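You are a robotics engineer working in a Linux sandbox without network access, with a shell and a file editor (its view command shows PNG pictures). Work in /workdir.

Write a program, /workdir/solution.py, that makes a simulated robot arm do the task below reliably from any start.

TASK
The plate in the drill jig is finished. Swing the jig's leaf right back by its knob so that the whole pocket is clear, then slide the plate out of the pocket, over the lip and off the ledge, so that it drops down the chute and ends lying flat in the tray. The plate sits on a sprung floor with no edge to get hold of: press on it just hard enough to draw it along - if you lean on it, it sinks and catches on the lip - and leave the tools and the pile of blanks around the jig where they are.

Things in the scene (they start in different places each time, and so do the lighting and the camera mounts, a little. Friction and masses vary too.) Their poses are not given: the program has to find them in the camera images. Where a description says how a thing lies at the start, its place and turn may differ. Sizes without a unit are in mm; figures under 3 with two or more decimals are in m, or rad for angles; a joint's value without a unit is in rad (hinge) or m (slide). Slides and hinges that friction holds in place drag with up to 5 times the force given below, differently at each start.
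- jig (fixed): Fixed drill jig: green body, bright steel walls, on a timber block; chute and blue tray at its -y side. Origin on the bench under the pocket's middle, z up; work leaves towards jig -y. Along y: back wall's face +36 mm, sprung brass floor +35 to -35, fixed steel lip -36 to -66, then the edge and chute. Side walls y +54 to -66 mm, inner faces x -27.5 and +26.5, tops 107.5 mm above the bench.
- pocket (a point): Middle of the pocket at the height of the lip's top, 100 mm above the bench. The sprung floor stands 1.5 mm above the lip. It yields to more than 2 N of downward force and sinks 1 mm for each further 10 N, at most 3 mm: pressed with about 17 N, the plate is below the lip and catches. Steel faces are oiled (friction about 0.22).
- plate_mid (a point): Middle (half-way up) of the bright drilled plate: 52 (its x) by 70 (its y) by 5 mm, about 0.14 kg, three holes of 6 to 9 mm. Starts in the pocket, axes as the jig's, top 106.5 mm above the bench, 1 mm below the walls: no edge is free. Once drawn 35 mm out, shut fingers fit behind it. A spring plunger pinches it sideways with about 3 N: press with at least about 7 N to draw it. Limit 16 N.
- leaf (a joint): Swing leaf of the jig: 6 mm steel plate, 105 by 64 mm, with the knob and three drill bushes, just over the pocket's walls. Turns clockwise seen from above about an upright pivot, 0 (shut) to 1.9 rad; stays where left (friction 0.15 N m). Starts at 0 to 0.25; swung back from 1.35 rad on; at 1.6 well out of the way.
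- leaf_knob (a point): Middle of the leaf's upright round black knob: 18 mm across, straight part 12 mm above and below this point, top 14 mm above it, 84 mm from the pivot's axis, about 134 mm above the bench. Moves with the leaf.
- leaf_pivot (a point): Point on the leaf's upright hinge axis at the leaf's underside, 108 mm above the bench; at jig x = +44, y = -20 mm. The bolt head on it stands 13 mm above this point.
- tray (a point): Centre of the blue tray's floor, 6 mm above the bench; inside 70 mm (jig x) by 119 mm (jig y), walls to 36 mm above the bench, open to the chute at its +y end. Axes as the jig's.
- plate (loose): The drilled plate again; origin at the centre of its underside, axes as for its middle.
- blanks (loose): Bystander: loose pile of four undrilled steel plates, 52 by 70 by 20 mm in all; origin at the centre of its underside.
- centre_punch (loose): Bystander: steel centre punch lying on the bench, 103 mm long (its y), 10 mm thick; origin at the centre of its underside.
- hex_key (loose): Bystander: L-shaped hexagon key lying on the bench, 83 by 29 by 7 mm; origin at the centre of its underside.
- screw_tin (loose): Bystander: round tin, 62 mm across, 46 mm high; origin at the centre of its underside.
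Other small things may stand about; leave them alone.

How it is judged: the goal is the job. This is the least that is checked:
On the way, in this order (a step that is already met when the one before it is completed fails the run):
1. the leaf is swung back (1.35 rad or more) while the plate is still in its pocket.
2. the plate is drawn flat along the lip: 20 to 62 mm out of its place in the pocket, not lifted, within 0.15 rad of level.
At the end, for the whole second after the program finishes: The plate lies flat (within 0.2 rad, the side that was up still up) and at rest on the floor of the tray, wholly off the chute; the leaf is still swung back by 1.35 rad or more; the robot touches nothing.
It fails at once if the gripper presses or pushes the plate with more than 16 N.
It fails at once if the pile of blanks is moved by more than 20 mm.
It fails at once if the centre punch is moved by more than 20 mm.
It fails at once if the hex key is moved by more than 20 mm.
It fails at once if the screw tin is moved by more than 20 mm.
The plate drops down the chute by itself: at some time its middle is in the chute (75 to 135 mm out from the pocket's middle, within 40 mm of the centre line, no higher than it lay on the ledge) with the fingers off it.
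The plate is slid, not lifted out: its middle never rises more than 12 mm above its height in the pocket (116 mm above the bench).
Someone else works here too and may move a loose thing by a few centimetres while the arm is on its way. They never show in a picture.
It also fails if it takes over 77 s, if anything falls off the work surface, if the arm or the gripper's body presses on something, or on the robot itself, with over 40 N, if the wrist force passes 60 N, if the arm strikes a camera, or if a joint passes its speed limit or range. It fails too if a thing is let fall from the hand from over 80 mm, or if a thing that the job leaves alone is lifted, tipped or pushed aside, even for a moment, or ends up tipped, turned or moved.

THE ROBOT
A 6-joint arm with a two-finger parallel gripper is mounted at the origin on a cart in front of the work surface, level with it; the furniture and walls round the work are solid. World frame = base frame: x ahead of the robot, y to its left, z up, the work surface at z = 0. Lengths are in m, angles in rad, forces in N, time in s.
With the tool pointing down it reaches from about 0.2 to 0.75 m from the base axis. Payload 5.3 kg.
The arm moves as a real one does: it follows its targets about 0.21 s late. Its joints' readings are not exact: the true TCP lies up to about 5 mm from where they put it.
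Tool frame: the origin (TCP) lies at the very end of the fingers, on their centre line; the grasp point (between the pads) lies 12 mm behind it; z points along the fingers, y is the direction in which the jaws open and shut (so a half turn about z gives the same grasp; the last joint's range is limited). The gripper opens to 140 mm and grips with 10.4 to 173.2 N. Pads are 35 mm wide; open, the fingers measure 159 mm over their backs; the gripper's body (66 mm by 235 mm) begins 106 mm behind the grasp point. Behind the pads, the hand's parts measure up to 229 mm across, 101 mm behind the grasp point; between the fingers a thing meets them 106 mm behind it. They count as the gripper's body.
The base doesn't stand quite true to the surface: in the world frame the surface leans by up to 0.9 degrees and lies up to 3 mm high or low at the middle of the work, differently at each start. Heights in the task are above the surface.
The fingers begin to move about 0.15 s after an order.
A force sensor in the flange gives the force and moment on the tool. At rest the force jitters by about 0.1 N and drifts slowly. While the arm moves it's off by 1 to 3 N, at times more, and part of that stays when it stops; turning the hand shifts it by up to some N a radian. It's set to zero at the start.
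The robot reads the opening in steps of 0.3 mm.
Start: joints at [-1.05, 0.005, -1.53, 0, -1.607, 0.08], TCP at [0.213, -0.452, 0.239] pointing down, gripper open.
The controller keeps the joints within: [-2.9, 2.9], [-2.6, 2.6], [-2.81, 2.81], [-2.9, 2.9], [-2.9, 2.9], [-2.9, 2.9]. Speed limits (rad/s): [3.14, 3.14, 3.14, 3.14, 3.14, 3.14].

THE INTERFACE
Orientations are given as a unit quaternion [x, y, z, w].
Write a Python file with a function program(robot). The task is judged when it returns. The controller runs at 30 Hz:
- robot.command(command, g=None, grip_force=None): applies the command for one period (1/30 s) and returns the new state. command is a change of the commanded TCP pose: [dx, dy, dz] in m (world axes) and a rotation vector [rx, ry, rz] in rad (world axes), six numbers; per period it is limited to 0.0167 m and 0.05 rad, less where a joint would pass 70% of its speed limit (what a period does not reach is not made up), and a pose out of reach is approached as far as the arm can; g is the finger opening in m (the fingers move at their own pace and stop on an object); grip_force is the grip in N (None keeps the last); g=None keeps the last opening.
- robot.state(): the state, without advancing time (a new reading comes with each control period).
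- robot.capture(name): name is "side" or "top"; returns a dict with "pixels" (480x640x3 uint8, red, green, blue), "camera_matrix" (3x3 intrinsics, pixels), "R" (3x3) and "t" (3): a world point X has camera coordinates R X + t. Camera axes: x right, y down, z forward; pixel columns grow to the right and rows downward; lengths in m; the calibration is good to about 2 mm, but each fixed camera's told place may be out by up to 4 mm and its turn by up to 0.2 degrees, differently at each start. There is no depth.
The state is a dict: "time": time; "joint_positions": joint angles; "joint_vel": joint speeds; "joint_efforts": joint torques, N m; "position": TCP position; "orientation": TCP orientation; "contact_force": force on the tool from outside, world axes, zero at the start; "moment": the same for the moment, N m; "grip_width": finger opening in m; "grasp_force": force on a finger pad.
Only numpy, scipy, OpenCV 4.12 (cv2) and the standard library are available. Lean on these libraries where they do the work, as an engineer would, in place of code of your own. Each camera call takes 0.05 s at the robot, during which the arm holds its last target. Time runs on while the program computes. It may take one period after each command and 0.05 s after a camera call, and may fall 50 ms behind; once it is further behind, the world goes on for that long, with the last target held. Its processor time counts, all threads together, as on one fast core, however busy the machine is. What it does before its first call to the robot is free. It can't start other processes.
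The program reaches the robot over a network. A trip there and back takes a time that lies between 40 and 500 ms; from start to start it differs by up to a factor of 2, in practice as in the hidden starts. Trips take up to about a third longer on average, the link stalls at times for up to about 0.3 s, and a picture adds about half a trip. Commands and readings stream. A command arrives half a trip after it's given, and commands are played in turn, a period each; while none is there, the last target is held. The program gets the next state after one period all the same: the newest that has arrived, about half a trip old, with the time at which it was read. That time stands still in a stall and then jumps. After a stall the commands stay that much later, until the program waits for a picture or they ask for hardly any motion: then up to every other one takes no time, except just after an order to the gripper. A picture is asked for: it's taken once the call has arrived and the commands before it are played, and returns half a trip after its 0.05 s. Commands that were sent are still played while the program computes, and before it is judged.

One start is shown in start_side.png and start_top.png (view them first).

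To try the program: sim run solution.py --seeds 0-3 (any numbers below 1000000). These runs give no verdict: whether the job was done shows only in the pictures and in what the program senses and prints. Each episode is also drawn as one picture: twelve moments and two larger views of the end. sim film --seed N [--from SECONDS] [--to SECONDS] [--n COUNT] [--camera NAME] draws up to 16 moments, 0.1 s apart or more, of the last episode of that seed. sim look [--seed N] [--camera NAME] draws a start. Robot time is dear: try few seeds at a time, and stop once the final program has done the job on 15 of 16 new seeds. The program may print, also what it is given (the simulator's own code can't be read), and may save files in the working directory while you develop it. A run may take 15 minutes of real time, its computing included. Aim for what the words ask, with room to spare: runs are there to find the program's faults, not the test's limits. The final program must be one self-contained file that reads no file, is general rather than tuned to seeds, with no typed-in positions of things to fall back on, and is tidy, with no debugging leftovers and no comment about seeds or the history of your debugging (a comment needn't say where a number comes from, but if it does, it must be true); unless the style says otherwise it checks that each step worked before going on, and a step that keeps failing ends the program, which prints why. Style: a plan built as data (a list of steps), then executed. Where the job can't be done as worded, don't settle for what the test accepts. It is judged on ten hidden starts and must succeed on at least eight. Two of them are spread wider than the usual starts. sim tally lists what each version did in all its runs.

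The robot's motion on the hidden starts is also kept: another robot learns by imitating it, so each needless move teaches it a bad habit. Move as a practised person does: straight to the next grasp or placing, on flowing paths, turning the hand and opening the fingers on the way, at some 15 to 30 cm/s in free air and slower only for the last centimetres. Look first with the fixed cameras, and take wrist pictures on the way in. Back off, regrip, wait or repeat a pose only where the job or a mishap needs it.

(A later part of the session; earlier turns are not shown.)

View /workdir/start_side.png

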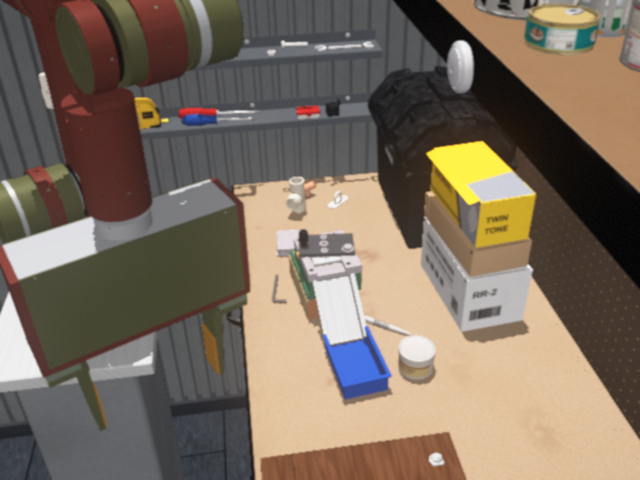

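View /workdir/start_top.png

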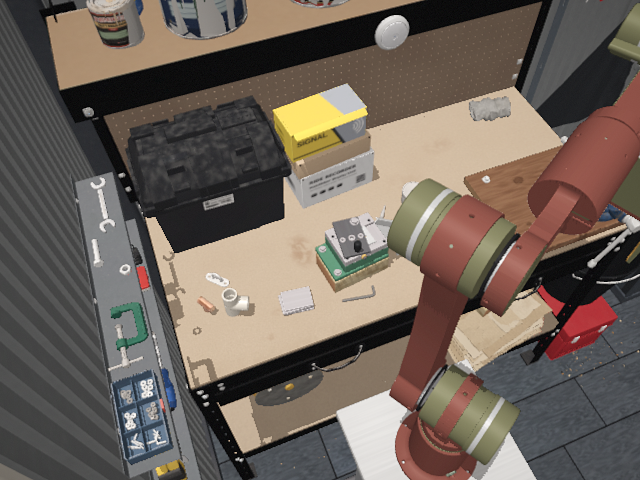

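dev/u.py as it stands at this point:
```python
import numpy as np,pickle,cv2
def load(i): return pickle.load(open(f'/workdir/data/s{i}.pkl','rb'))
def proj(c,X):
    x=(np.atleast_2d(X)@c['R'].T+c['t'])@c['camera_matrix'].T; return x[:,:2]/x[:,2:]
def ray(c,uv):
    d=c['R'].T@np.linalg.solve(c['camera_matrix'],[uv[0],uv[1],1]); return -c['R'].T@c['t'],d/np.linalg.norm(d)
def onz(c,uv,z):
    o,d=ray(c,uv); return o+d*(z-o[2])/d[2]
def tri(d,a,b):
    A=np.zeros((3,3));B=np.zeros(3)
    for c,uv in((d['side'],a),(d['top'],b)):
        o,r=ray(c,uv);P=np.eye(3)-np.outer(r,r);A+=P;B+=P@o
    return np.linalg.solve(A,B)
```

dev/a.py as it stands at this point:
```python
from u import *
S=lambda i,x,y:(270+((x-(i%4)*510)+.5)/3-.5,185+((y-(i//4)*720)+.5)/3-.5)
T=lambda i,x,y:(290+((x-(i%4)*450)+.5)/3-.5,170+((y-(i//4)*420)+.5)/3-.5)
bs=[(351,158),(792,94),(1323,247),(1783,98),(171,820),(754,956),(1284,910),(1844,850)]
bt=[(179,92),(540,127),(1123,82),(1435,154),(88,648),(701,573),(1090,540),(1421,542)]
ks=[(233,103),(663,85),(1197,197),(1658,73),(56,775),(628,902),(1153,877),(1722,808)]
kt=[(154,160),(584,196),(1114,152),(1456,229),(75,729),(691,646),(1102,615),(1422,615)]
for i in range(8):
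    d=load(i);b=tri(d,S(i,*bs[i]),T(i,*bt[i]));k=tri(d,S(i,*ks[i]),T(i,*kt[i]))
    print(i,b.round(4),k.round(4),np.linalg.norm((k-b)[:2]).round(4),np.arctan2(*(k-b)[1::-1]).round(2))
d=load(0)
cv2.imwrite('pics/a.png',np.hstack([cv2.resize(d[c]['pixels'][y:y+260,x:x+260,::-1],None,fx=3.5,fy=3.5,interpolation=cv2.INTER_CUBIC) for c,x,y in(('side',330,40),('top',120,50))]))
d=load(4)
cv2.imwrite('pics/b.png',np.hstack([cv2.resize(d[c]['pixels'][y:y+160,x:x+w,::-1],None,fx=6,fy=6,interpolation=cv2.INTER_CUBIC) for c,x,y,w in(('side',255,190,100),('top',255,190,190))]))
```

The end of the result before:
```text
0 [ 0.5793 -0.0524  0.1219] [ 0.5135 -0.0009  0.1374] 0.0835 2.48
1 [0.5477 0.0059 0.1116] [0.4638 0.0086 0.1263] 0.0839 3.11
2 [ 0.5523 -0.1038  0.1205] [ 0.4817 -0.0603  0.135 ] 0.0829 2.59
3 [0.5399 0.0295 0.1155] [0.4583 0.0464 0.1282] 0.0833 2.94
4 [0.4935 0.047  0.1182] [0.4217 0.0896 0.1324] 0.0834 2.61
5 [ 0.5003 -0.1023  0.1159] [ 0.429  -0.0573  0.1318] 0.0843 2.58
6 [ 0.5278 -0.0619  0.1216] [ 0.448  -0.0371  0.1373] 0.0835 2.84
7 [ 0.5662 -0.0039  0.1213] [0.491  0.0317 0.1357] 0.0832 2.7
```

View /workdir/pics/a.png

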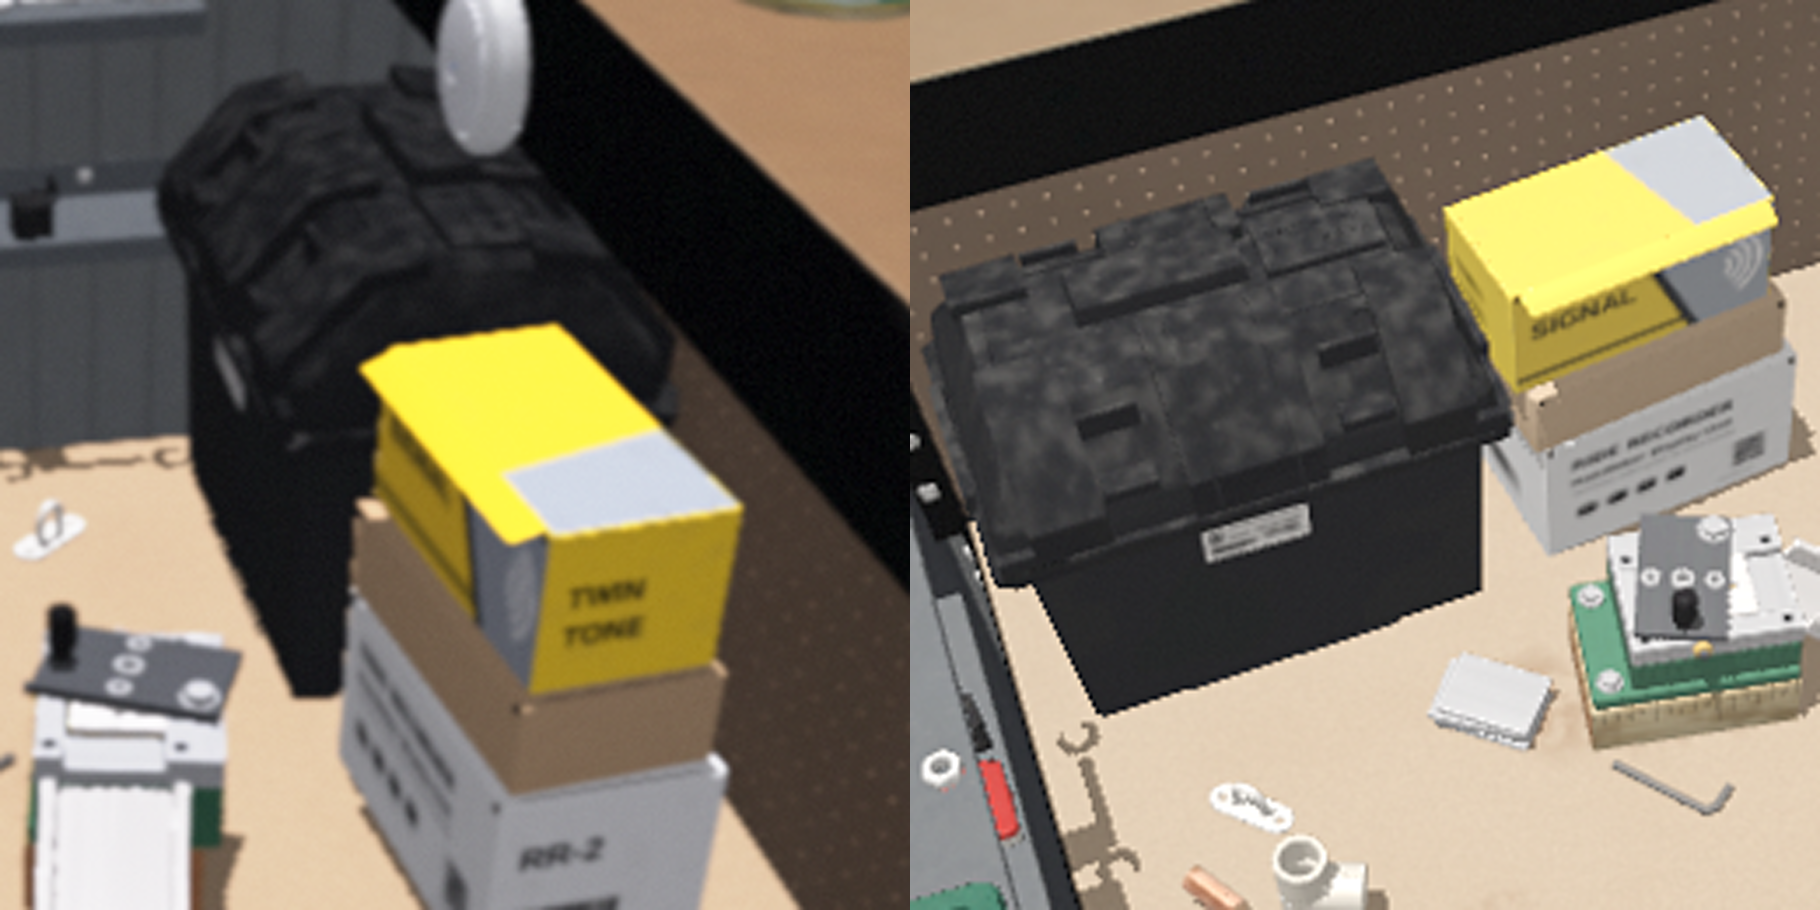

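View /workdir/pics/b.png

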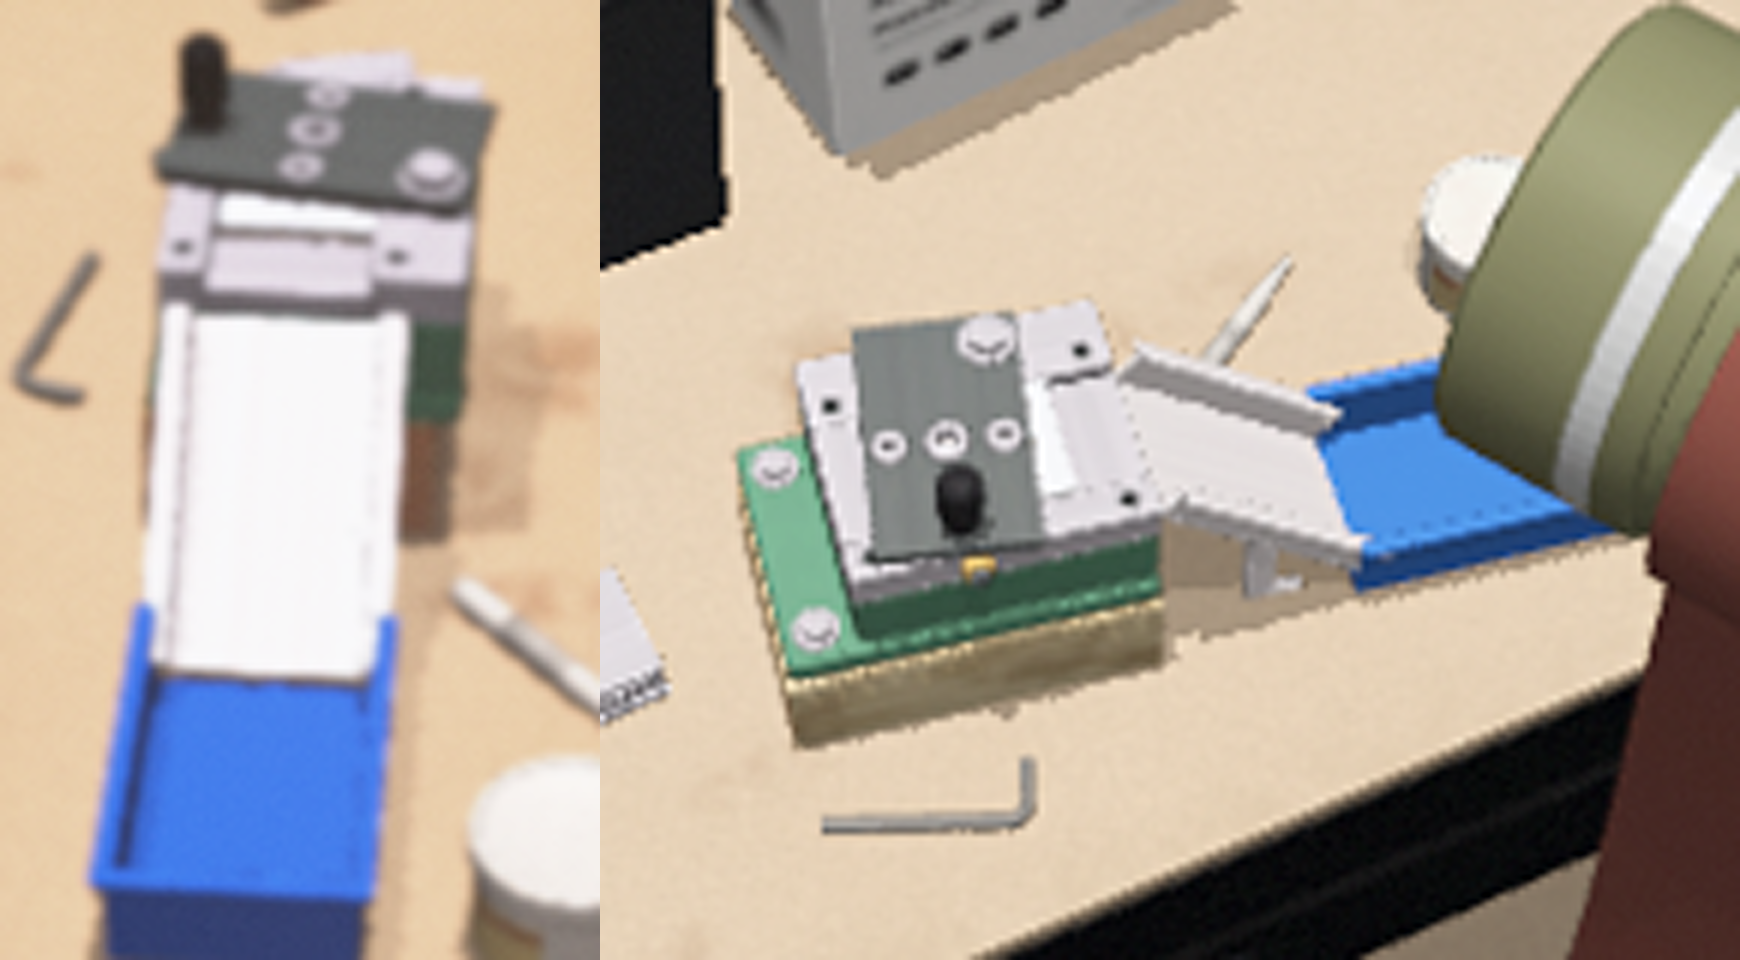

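```bash
cd /workdir; cat > dev/a.py <<'E'
from u import *
np.set_printoptions(suppress=True,precision=4)
d=load(0)
S=lambda x,y:(330+(x+.5)/3.5-.5,40+(y+.5)/3.5-.5)
T=lambda x,y:(120+(x-910+.5)/3.5-.5,50+(y+.5)/3.5-.5)
print('yellow flap',tri(d,S(362,368),T(1528,315)),tri(d,S(512,543),T(1776,222)),tri(d,S(740,508),T(1702,117)))
print('toolbox',tri(d,S(293,695),T(1480,590)),tri(d,S(232,372),T(1257,533)),tri(d,S(285,440),T(1495,435)),tri(d,S(160,200),T(1005,585)))
print('brown',tri(d,S(360,508),T(1535,400)))
print('disc',tri(d,S(485,70),(392,33)))
d=load(4)
S=lambda x,y:(255+(x+.5)/6-.5,190+(y+.5)/6-.5)
T=lambda x,y:(255+(x-600+.5)/6-.5,190+(y+.5)/6-.5)
piv=tri(d,S(432,167),T(986,334));print(piv)
a=tri(d,S(182,246),T(1129,498));b=tri(d,S(398,257),T(1081,350))
tl=onz(d['side'],S(92,882),.036);tr=onz(d['side'],S(378,895),.036);ul=onz(d['side'],S(138,604),.036);ur=onz(d['side'],S(397,618),.036)
v=(ul+ur-tl-tr);yaw=np.arctan2(v[1],v[0])-np.pi/2;print(yaw,np.arctan2(*(b-a)[1::-1]))
R=np.array([[np.cos(yaw),-np.sin(yaw),0],[np.sin(yaw),np.cos(yaw),0],[0,0,1]])
o=piv-R@[.044,-.02,.121];print(o)
J=lambda p:((p-o)@R*1000).round(1)
dz=o[2]
for n,p in dict(sl=a,sr=b,knob=tri(d,S(204,80),T(960,497)),b1=tri(d,S(300,166),T(1004,434)),b2=tri(d,S(314,129),T(946,439)),b3=tri(d,S(328,95),T(889,445)),
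 l1=tri(d,S(157,152),T(1043,533)),l2=tri(d,S(473,198),T(1016,311)),l3=tri(d,S(496,103),T(851,329)),w1=tri(d,S(160,270),T(1160,510)),w2=tri(d,S(472,287),T(1089,298)),
 ul=tri(d,S(138,604),T(1362,548)),ur=tri(d,S(397,618),T(1307,387)),cl=tri(d,S(168,305),T(1178,502)),cr=tri(d,S(408,315),T(1137,342)),ce=tri(d,S(365,678),T(1318,440))).items(): print(n,J(p))
for n,c,uv,z in [('tl','side',S(92,882),.036),('tr','side',S(378,895),.036),('l4','top',T(868,551),.114),('wb','top',T(797,362),.1075),('wb','top',T(846,582),.1075),('sb','top',T(830,405),.1075),('tim','top',T(797,748),0),('tim','top',T(1165,665),0),('tim','side',S(447,543),0),
 ('g','top',T(737,452),.058),('g','top',T(787,670),.058),('g','top',T(787,677),.05),('g','top',T(1162,597),.05),('gb','top',T(774,467),.06),('gb','top',T(816,628),.06),('g','side',S(463,420),.05),('g','side',S(468,322),.09),('g','top',T(852,603),.09),('g','top',T(862,640),.058),('g','top',T(1160,533),.09)]:
    print(n,J(onz(d[c],uv,z+dz)))
E
python3 dev/a.py
```

```text
yellow flap [0.6856 0.0369 0.2619] [ 0.7044 -0.1512  0.2608] [ 0.8186 -0.1469  0.2655]
toolbox [0.6751 0.0931 0.0091] [0.6672 0.2443 0.1574] [0.6549 0.0769 0.1975] [0.6515 0.4065 0.2059]
brown [0.69   0.0344 0.1757]
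disc [ 0.6598 -0.1704  0.5015]
[0.4935 0.0471 0.1197]
-0.17361217653339778 -0.1883101193245841
[ 0.4536  0.0744 -0.0013]
sl [-36.  -54.2 110.4]
sr [ 34.6 -55.3 109.3]
knob [-33.5   9.5 134. ]
b1 [  0.1 -15.6 117. ]
b2 [  3.4   6.1 117.5]
b3 [  6.7  27.4 117.3]
l1 [-48.  -17.3 121.6]
l2 [ 56.4 -33.9 117.1]
l3 [ 64.1  28.6 115.2]
w1 [-42.4 -64.4 107.7]
w2 [ 59.4 -65.7 105.9]
ul [ -41.9 -149.9   39.2]
ur [  39.3 -152.3   38.1]
cl [-38.2 -73.5 101.1]
cr [ 38.2 -78.3 102.2]
ce [  28.7 -154.7   13.9]
tl [ -42.4 -270.4   36. ]
tr [  41.9 -271.3   36. ]
l4 [-36.5  45.  114. ]
wb [ 57.3  50.8 107.5]
wb [-43.4  55.3 107.5]
sb [ 34.5  43.1 107.5]
tim [-48.5  82.5   0. ]
tim [-51.7 -67.4   0. ]
tim [ 54.3 -66.6  -0. ]
g [55.3 79.  58. ]
g [-45.9  81.8  58. ]
g [-44.4  82.   50. ]
g [-49.  -65.9  50. ]
gb [43.2 66.6 60. ]
gb [-32.2  67.1  60. ]
g [ 58.9 -62.4  50. ]
g [ 59.9 -61.3  90. ]
g [-42.5  53.8  90. ]
g [-40.9  51.3  58. ]
g [-44.1 -65.6  90. ]
```

```bash
cd /workdir; cat > dev/a.py <<'E'
from u import *
np.set_printoptions(suppress=True,precision=4)
d=load(0)
im={c:d[c]['pixels'][...,::-1].copy() for c in('side','top')}
def dot(X,col):
    for c in im:
        u=proj(d[c],np.array(X,float))[0]; cv2.circle(im[c],tuple(int(round(v)) for v in u),2,col,-1)
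for z in np.arange(.238,.8,.05): dot([.2133,-.4519,z],(0,255,0))
for y in np.arange(-.6,.6,.05):
    dot([.68,y,.5],(0,255,255));dot([.68,y,.55],(255,255,0));dot([.70,y,.26],(255,0,255))
cv2.imwrite('pics/a.png',cv2.resize(np.hstack(list(im.values())),None,fx=1.5,fy=1.5))
E
python3 dev/a.py
```

View /workdir/pics/a.png

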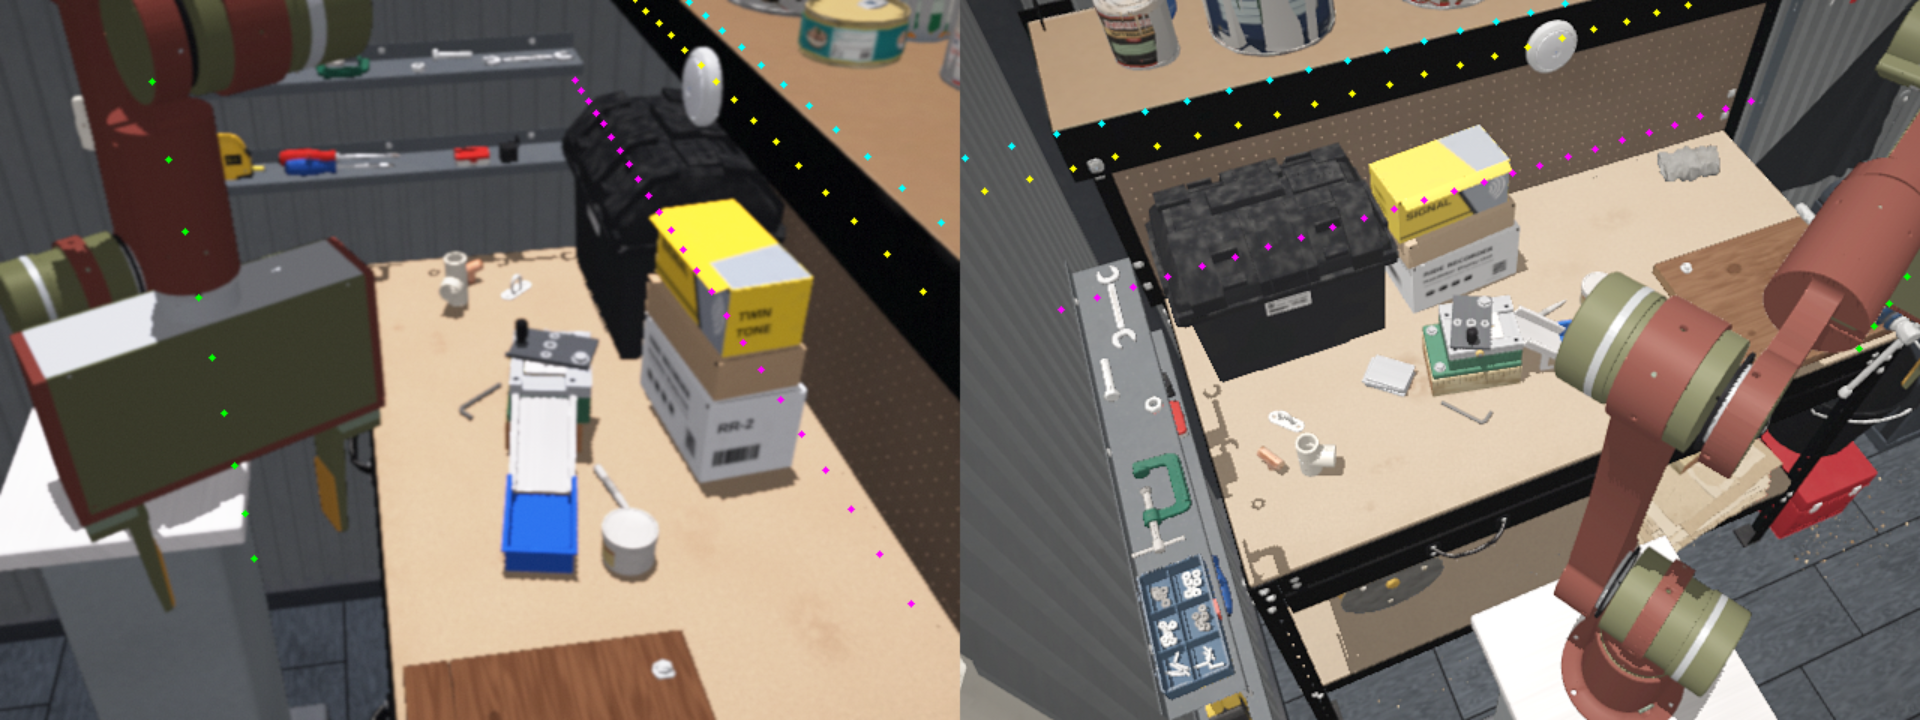

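```bash
cd /workdir; cat > dev/vis.py <<'E'
import cv2
import numpy as np
from scipy.optimize import approx_fprime, least_squares
from scipy.spatial.transform import Rotation

MM = 1e-3
PIVOT = np.array([44.0, -20.0, 0.0]) * MM
D=dict(tx0=-50,tx1=57,ty1=83,tz=50,gx0=-47,gx1=57,gy1=81,gz=58,wx0=-43,wx1=59,wz=90,
 sx=35,sy0=-55,sy1=44,bx0=-32,bx1=43,by=67,cy0=-68,cz0=90,cy1=-155,cz1=14,cw=38,cwi=32,cr=13,
 tw=39,tr=42,ty0=-150,tye=-268,lx0=-48,ly0=-32,ly1=32,kx=-38,ky=0,bush=22,bushx=0,washer=11,r1=6,r2=7.5,kz=147)

def box(material, x0, x1, y0, y1, z0, z1, rise=0.0):
    c = np.array([[x, y, z + rise * (y == y1)] for x in (x0, x1) for y in (y0, y1) for z in (z0, z1)], float)
    quads = ((0, 1, 3, 2), (4, 6, 7, 5), (0, 4, 5, 1), (2, 3, 7, 6), (1, 5, 7, 3))
    return [(material, side, c[list(q)] * MM) for side, q in enumerate(quads)]

def stud(material, x, y, radius, z0, z1):
    a = np.linspace(0, 2 * np.pi, 12, endpoint=False)
    return [(material, 5, np.array([[x + radius * np.cos(t), y + radius * np.sin(t), z] for z in (z0, z1) for t in a]) * MM)]

def model(D):
    g=type('g',(),D)
    rise=g.cz0-g.cz1
    body = (box('timber', g.tx0, g.tx1, -66, g.ty1, 0, g.tz) + box('green', g.gx0, g.gx1, -66, g.gy1, g.tz, g.gz)
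        + stud('bolt', g.bx0, g.by, 9, g.gz, g.gz+2) + stud('bolt', g.bx1, g.by, 9, g.gz, g.gz+2)
        + box('green', g.wx0, g.wx1, -66, 54, g.gz, g.wz)
        + box('steel', g.wx0, g.wx1, -66, 54, g.wz, 100)
        + box('steel', 26.5, g.wx1, -66, 54, 100, 107.5) + box('steel', g.wx0, g.wx1, 36, 54, 100, 107.5)
        + box('plate', -26, 26, -35, 35, 101.5, 106.5) + box('steel', g.wx0, -27.5, -66, 54, 100, 107.5)
        + [f for x in (-g.sx, g.sx) for y in (g.sy0, g.sy1) for f in stud('screw', x, y, 3, 107.5, 107.6)]
        + box('blue', -g.tw, g.tw, g.tye, g.ty0, 0, 6) + box('blue', 35, g.tw, g.tye, g.ty0, 0, 36) + box('blue', 35, g.tr, g.tye-3, g.ty0, 33, 36)
        + box('chute', g.cwi, g.cw, g.cy1, g.cy0, g.cz1, g.cz1+g.cr, rise) + box('chute', -g.cwi, g.cwi, g.cy1, g.cy0, g.cz1-2, g.cz1, rise)
        + box('chute', -g.cw, -g.cwi, g.cy1, g.cy0, g.cz1, g.cz1+g.cr, rise)
        + box('blue', -g.tw, -35, g.tye, g.ty0, 0, 36) + box('blue', -g.tw, g.tw, g.tye, g.tye+3, 0, 36)
        + box('blue', -g.tr, -35, g.tye-3, g.ty0, 33, 36) + box('blue', -g.tr, g.tr, g.tye-3, g.tye+3, 33, 36))
    leaf = (box('leaf', g.lx0, g.lx0+105, g.ly0, g.ly1, 108, 114) + stud('bolt', 44, -20, g.washer, 114, 116) + stud('bolt', 44, -20, 7, 116, 121)
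        + [f for y, r in ((-g.bush, g.r1), (0, g.r2), (g.bush, g.r1)) for f in stud('bush', g.bushx, y, r, 114, 116) + stud('bore', g.bushx, y, r-3.5, 116, 116.1)]
        + stud('knob', g.kx, g.ky, 6, 114, g.kz+1) + stud('knob', g.kx, g.ky, 9, 121, g.kz-2))
    return body, leaf

class Model:
    def __init__(self, D):
        body, leaf = model(D)
        faces = body + leaf
        self.kinds = sorted({f[:2] for f in faces})
        self.label = [1 + self.kinds.index(f[:2]) for f in faces]
        self.round = [f[1] == 5 for f in faces]
        ends = np.cumsum([len(f[2]) for f in faces])
        self.spans = list(zip(np.r_[0, ends[:-1]], ends))
        self.points = np.vstack([f[2] for f in faces])
        self.on_leaf = np.arange(ends[-1]) >= ends[len(body) - 1]
    def world(self, p):
        pts = self.points.copy()
        pts[self.on_leaf] = PIVOT + Rotation.from_rotvec([0, 0, -p[6]]).apply(pts[self.on_leaf] - PIVOT)
        return p[:3] + Rotation.from_euler('ZYX', p[3:6]).apply(pts)

def project(shot, points):
    x = (np.atleast_2d(points) @ shot['R'].T + shot['t']) @ shot['camera_matrix'].T
    return x[:, :2] / x[:, 2:]

def draw(M, uv, size, colours, zoom):
    img = np.empty((size[1]*zoom, size[0]*zoom, 3), np.uint8); cv2.rectangle(img,(0,0),img.shape[1::-1],colours[0],-1)
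    q = np.round(((uv + .5) * zoom - .5) * 16).astype(np.int32)
    for (a, b), lab, rnd in zip(M.spans, M.label, M.round):
        poly = q[a:b]
        if rnd: poly = cv2.convexHull(poly)
        elif cv2.contourArea(poly, True) >= 0: continue
        cv2.fillConvexPoly(img, poly, colours[lab], cv2.LINE_8, 4)
    return img if zoom==1 else cv2.resize(img, size, interpolation=cv2.INTER_AREA)

def classes(pixels):
    r, g, b = cv2.split(pixels.astype(np.float32))
    s = r + g + b + 30
    blue = np.clip(((b - r) / s - .08) / .12, 0, 1)*(b>g)
    green = np.clip(((g - np.maximum(r, b)) / s - .02) / .04, 0, 1)
    return blue, green

def hidden(shot, corner, size):
    u, v = np.meshgrid(np.arange(size[0]) + corner[0], np.arange(size[1]) + corner[1])
    return np.zeros(u.shape,bool)

class View:
    def __init__(s, M, shot, p, shift, fine, blur):
        s.M, s.shot, s.blur = M, shot, blur
        uv = project(shot, M.world(p)) + shift
        s.corner = np.maximum(np.floor(uv.min(0)) - 12, 0).astype(int)
        far = np.minimum(np.ceil(uv.max(0)) + 12, shot['pixels'].shape[1::-1]).astype(int)
        s.size = tuple(int(v) for v in far - s.corner)
        crop = shot['pixels'][s.corner[1]:far[1], s.corner[0]:far[0]]
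        n = len(M.kinds) + 1
        lab = draw(M, uv - s.corner, s.size, [(i, i, i) for i in range(n)], 1)[..., 0]
        k = 5 if fine else 15
        kern = np.ones((k, k), np.uint8)
        s.mask = (cv2.dilate(lab, kern) != cv2.erode(lab, kern)) & ~shot['arm'][s.corner[1]:far[1], s.corner[0]:far[0]]
        if fine:
            s.colours = [tuple(np.median(crop[m], 0)) if (m := s.mask & (lab == i)).any() else (128,)*3 for i in range(n)]
            s.image = crop.astype(np.float32)
        else:
            blue, green = classes(crop)
            s.colours = [(0, 0, 0)] + [(255*(m == 'blue'), 255*(m == 'green'), 0) for m, _ in M.kinds]
            s.image = np.dstack([blue, green, 0*blue]).astype(np.float32)*255
        s.raw=s.image
        s.image = cv2.GaussianBlur(s.image, (0, 0), blur)[s.mask]
        s.zoom = 4 if fine else 2
    def render(s,world,shift,M=None):
        return draw(M or s.M, project(s.shot, world) + shift - s.corner, s.size, s.colours, s.zoom).astype(np.float32)
    def residual(s, world, shift,M=None):
        img = cv2.GaussianBlur(s.render(world,shift,M), (0, 0), np.hypot(s.blur, .7))
        r=(img[s.mask] - s.image)/40
        return (r/np.sqrt(1+(r*r).sum(1,keepdims=True)/4)).ravel()

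def arm_mask(shot):
    hsv = cv2.cvtColor(cv2.GaussianBlur(shot['pixels'],(0,0),1), cv2.COLOR_RGB2HSV)
    olive = cv2.inRange(hsv, (26, 50, 30), (42, 200, 255))
    olive = cv2.morphologyEx(olive, cv2.MORPH_OPEN, np.ones((9, 9), np.uint8))
    return olive

def tray_guess(M, shot):
    blue, _ = classes(shot['pixels'])
    n, lab, stats, cen = cv2.connectedComponentsWithStats((blue > .9).astype(np.uint8))
    k = 1 + np.argmax(stats[1:, cv2.CC_STAT_AREA])
    v, u = np.nonzero(lab == k)
    rays = np.c_[u, v, np.ones(len(u))] @ np.linalg.inv(shot['camera_matrix']).T @ shot['R']
    eye = -shot['R'].T @ shot['t']
    pts = (eye + rays * ((.018 - eye[2]) / rays[:, 2:]))[:, :2]
    c = pts.mean(0)
    box = cv2.boxPoints(cv2.minAreaRect(pts.astype(np.float32)))
    ax = max(box[1]-box[0], box[2]-box[1], key=np.linalg.norm); ax = ax/np.linalg.norm(ax)*np.sign(ax[1])
    return np.r_[c + ax*.212, 0, np.arctan2(-ax[0], ax[1]), 0, 0, .125, 0, 0, 0, 0]

STEP = np.array([.001, .001, .001, .005, .01, .01, .02, .5, .5, .5, .5])
SPREAD = np.array([np.inf, np.inf, .003, np.inf, .008, .008, np.inf, 1.8, 1.8, 1.8, 1.8])
def fit(M, shots, p, fine, blur, n):
    views = [View(M, s, p, p[7+2*i:9+2*i], fine, blur) for i, s in enumerate(shots)]
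    def res(p):
        w = M.world(p)
        return np.concatenate([v.residual(w, p[7+2*i:9+2*i]) for i, v in enumerate(views)] + [1.5*p / SPREAD])
    r = least_squares(res, p, jac=lambda x: approx_fprime(x, res, STEP), x_scale=STEP, max_nfev=n, method='lm')
    return r.x, views, r
E
cat > dev/tv.py <<'E'
from u import *
import vis,time,sys
from vis import *
np.set_printoptions(suppress=True,precision=4,linewidth=200)
cv2.setNumThreads(1)
try: D.update(pickle.load(open('data/D.pkl','rb')))
except Exception: pass
M=Model(D);rows=[];P=[]
for i in range(8):
    d=load(i);shots=[d['side'],d['top']]
    for s in shots: s['arm']=cv2.dilate(arm_mask(s),np.ones((9,9),np.uint8))>0
    t=time.process_time()
    p=tray_guess(M,shots[0]);print(i,p[:7])
    for fine,b,n in((0,3,6),(1,1.5,4),(1,.7,4)):
        p,V,r=fit(M,shots,p,fine,b,n);print('  ',p,np.sqrt(np.mean(r.fun**2)).round(3),round(time.process_time()-t,2))
    P.append(p)
    row=[]
    for k,v in enumerate(V):
        for im in(v.raw*(1-.6*v.shot['arm'][v.corner[1]:,v.corner[0]:][:v.size[1],:v.size[0],None]),v.render(M.world(p),p[7+2*k:9+2*k])):
            im=im if k else np.rot90(im)
            c=np.zeros((130,225,3),np.uint8);im=im[:130,:225];c[:im.shape[0],:im.shape[1]]=im[...,::-1];row.append(c)
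    rows.append(np.hstack(row))
pickle.dump(P,open('data/P.pkl','wb'))
cv2.imwrite('pics/a.png',cv2.resize(np.vstack(rows),None,fx=2,fy=2,interpolation=cv2.INTER_CUBIC))
E
OMP_NUM_THREADS=1 python3 dev/tv.py
```

View /workdir/pics/a.png

```text
0 [ 0.5375 -0.0328  0.     -0.2133  0.      0.      0.125 ]
   [ 0.55   -0.0294  0.0027 -0.2144 -0.0239  0.0013  0.125  -5.9516 -1.1857 -1.3387  1.9152] 0.242 0.16
   [ 0.5465 -0.0247  0.0035 -0.2205 -0.0154  0.017   0.2147 -2.9465  0.5383 -0.5209  0.8992] 0.405 0.29
   [ 0.5458 -0.0236  0.0043 -0.2214 -0.0161  0.0215  0.2253 -2.2252  0.9305 -0.4152  0.657 ] 0.452 0.38
1 [0.5062 0.0017 0.     0.1836 0.     0.     0.125 ]
   [ 0.4984  0.0163  0.0064  0.1892  0.0064 -0.0061  0.125   2.6446  5.0076  0.0136  3.1907] 0.148 0.2
   [0.4966 0.0209 0.0139 0.201  0.0213 0.0019 0.0467 2.2564 9.979  1.6138 4.5708] 0.389 0.35
   [ 0.4977  0.0218  0.0151  0.2006  0.0141  0.0043  0.0291  1.8024 10.7205  2.0459  4.951 ] 0.442 0.47
2 [ 0.5107 -0.0874  0.     -0.172   0.      0.      0.125 ]
   [ 0.5218 -0.0823  0.0002 -0.1855 -0.0238 -0.0041  0.125  -3.6127 -0.9861 -0.4489  1.6052] 0.365 0.17
   [ 0.519  -0.0805  0.003  -0.1874 -0.0311  0.0123  0.1577 -1.5914  0.3734 -0.8866  1.4418] 0.445 0.3
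   [ 0.5187 -0.0799  0.0038 -0.1876 -0.0308  0.0173  0.1601 -1.3347  0.6065 -0.9849  1.5456] 0.497 0.41
3 [0.498  0.0326 0.     0.0355 0.     0.     0.125 ]
   [ 0.5006  0.0484  0.0026  0.0197 -0.029  -0.0143 -0.7036  0.0041  4.0561  0.8925  1.7555] 0.225 0.18
   [ 0.4984  0.0536  0.0059  0.0321 -0.0153  0.0147 -0.6639  0.2409  5.7767  2.0321  1.5106] 0.494 0.33
   [ 0.4982  0.0556  0.0075  0.0356 -0.0142  0.0259 -0.6373  0.1835  6.4704  2.4465  1.6536] 0.541 0.47
4 [ 0.4516  0.0651  0.     -0.1835  0.      0.      0.125 ]
   [ 0.4567  0.0785 -0.0016 -0.1783  0.0179 -0.0106  1.0072 -1.7311  1.3283  2.9064  0.9183] 0.195 0.18
   [ 0.4586  0.0794  0.0022 -0.1843  0.0058  0.0072  1.0118 -1.6323  2.4113  3.1416  1.9856] 0.47 0.29
   [ 0.459   0.08    0.0042 -0.1847  0.0042  0.0116  1.0241 -1.6899  3.2025  3.372   2.4692] 0.516 0.39
5 [ 0.4581 -0.0913  0.     -0.0947  0.      0.      0.125 ]
   [ 0.4723 -0.0787 -0.0053 -0.1191 -0.016   0.0024 -0.1061 -4.2118 -0.9369  2.6675  2.7181] 0.355 0.2
   [ 0.4746 -0.073   0.0012 -0.1186 -0.0332  0.039   0.1354 -5.1236  2.2103  2.9667  4.9647] 0.51 0.32
   [ 0.4784 -0.0713  0.0046 -0.1169 -0.0307  0.0384  0.2205 -7.3919  4.5135  4.1095  6.9517] 0.545 0.45
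6 [ 0.485  -0.0458  0.     -0.0546  0.      0.      0.125 ]
   [ 0.5003 -0.0295 -0.0125 -0.0692 -0.0398  0.0018 -0.1    -5.6863 -1.7821  4.8255 -1.2344] 0.384 0.21
   [ 0.4936 -0.0327  0.0037 -0.0623  0.0199  0.0192 -0.0007 -4.4902  2.208   3.4067  2.8583] 0.455 0.34
   [ 0.4953 -0.0318  0.0059 -0.0615  0.0166  0.0269  0.0046 -5.2895  3.0136  3.7529  3.7667] 0.496 0.47
7 [ 0.5232  0.009   0.     -0.1194  0.      0.      0.125 ]
   [ 0.5285  0.0151  0.0045 -0.1341 -0.0138  0.0029 -0.7801 -0.9794 -0.1094 -2.7076  1.2622] 0.188 0.17
   [ 0.5312  0.0159  0.0073 -0.1269 -0.0102  0.0232 -0.748  -3.4424  0.9192 -2.2887  2.4619] 0.496 0.3
   [ 0.5313  0.0177  0.0088 -0.1225 -0.0061  0.0254 -0.7437 -3.8493  2.0983 -1.878   2.6446] 0.557 0.43
```

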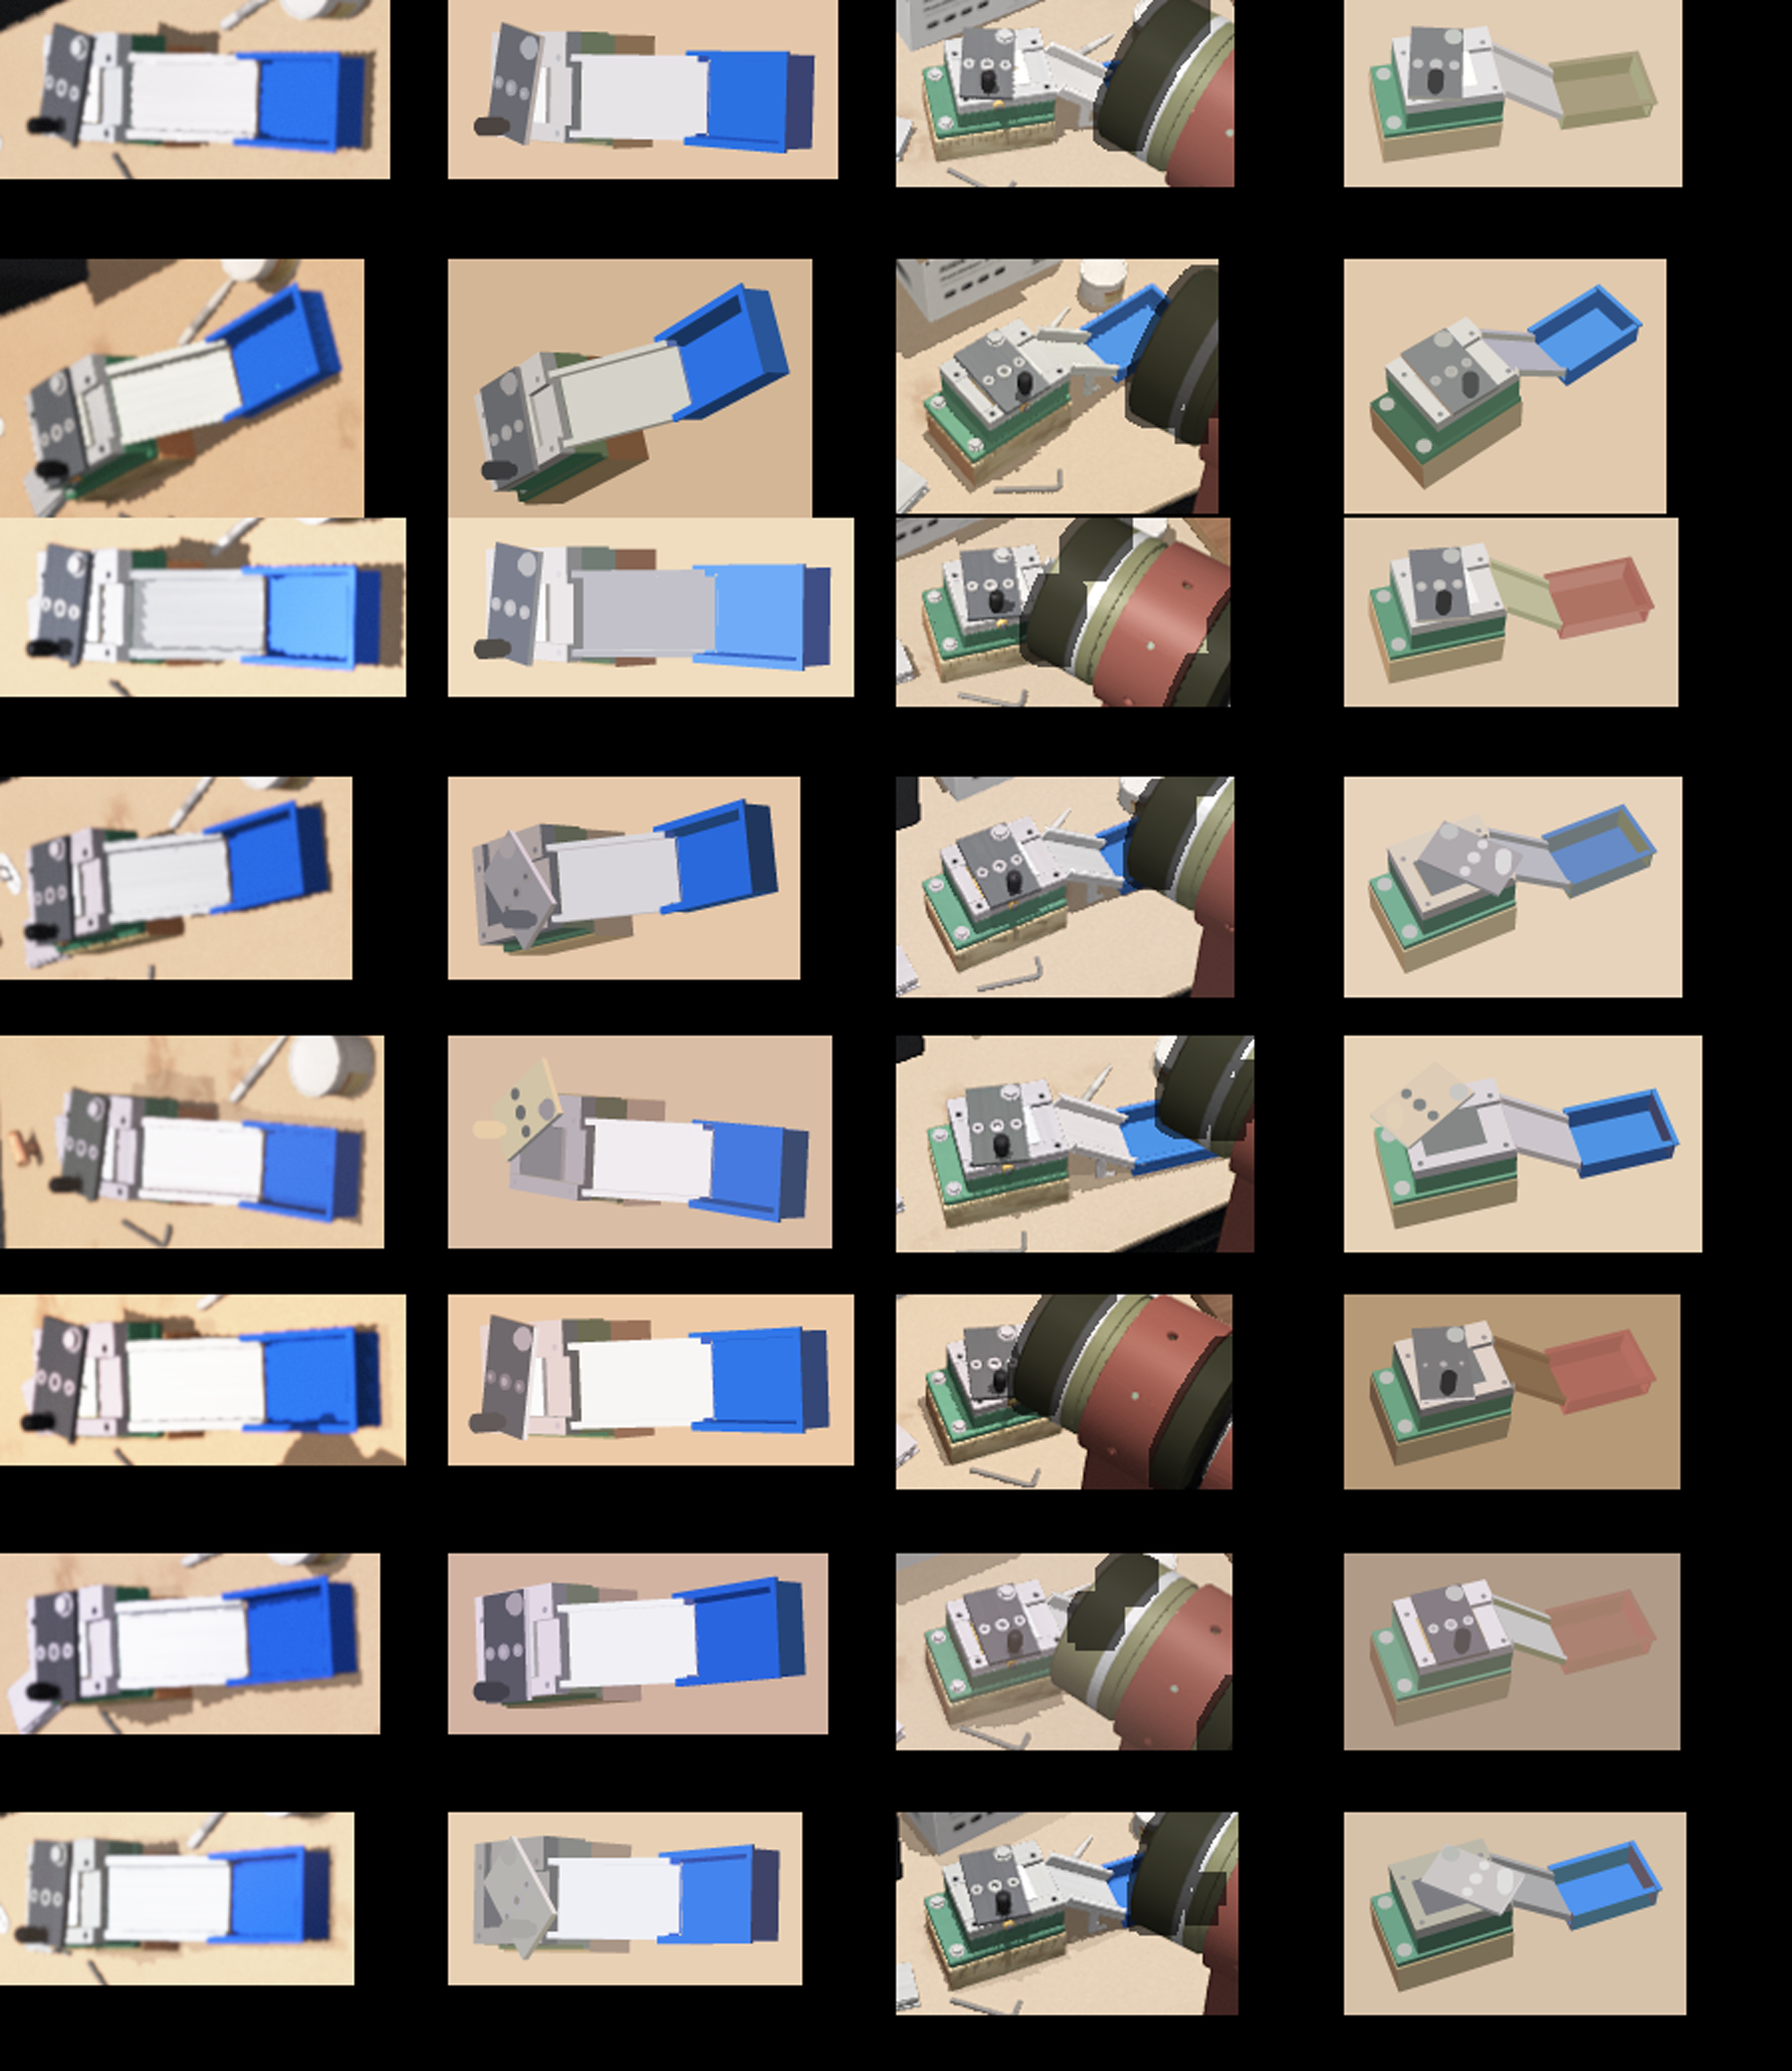

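```bash
cd /workdir; cat > dev/a.py <<'E'
from u import *
from scipy.optimize import minimize
def ring(h,s,r,q=-1.05):
    ax=np.array([-np.sin(q),np.cos(q),0]);e=np.array([np.cos(q),np.sin(q),0])
    a=np.linspace(0,6.283,24)[:,None]
    return np.vstack([[0,0,h]+ax*t+r*(np.cos(a)*e+np.sin(a)*[0,0,1]) for t in(s,-.1)])
T=[]
for i in range(8):
    c=load(i)['top'];im=c['pixels'][...,::-1].copy()
    im=cv2.resize(im,None,fx=2,fy=2)
    cv2.polylines(im,[cv2.convexHull((proj(c,ring(.62,.085,.058))*2).astype(np.int32))],True,(255,0,255))
    T.append(im[300:680,640:1100])
cv2.imwrite('pics/a.png',np.vstack([np.hstack(T[:4]),np.hstack(T[4:])]))
E
python3 dev/a.py
```

View /workdir/pics/a.png

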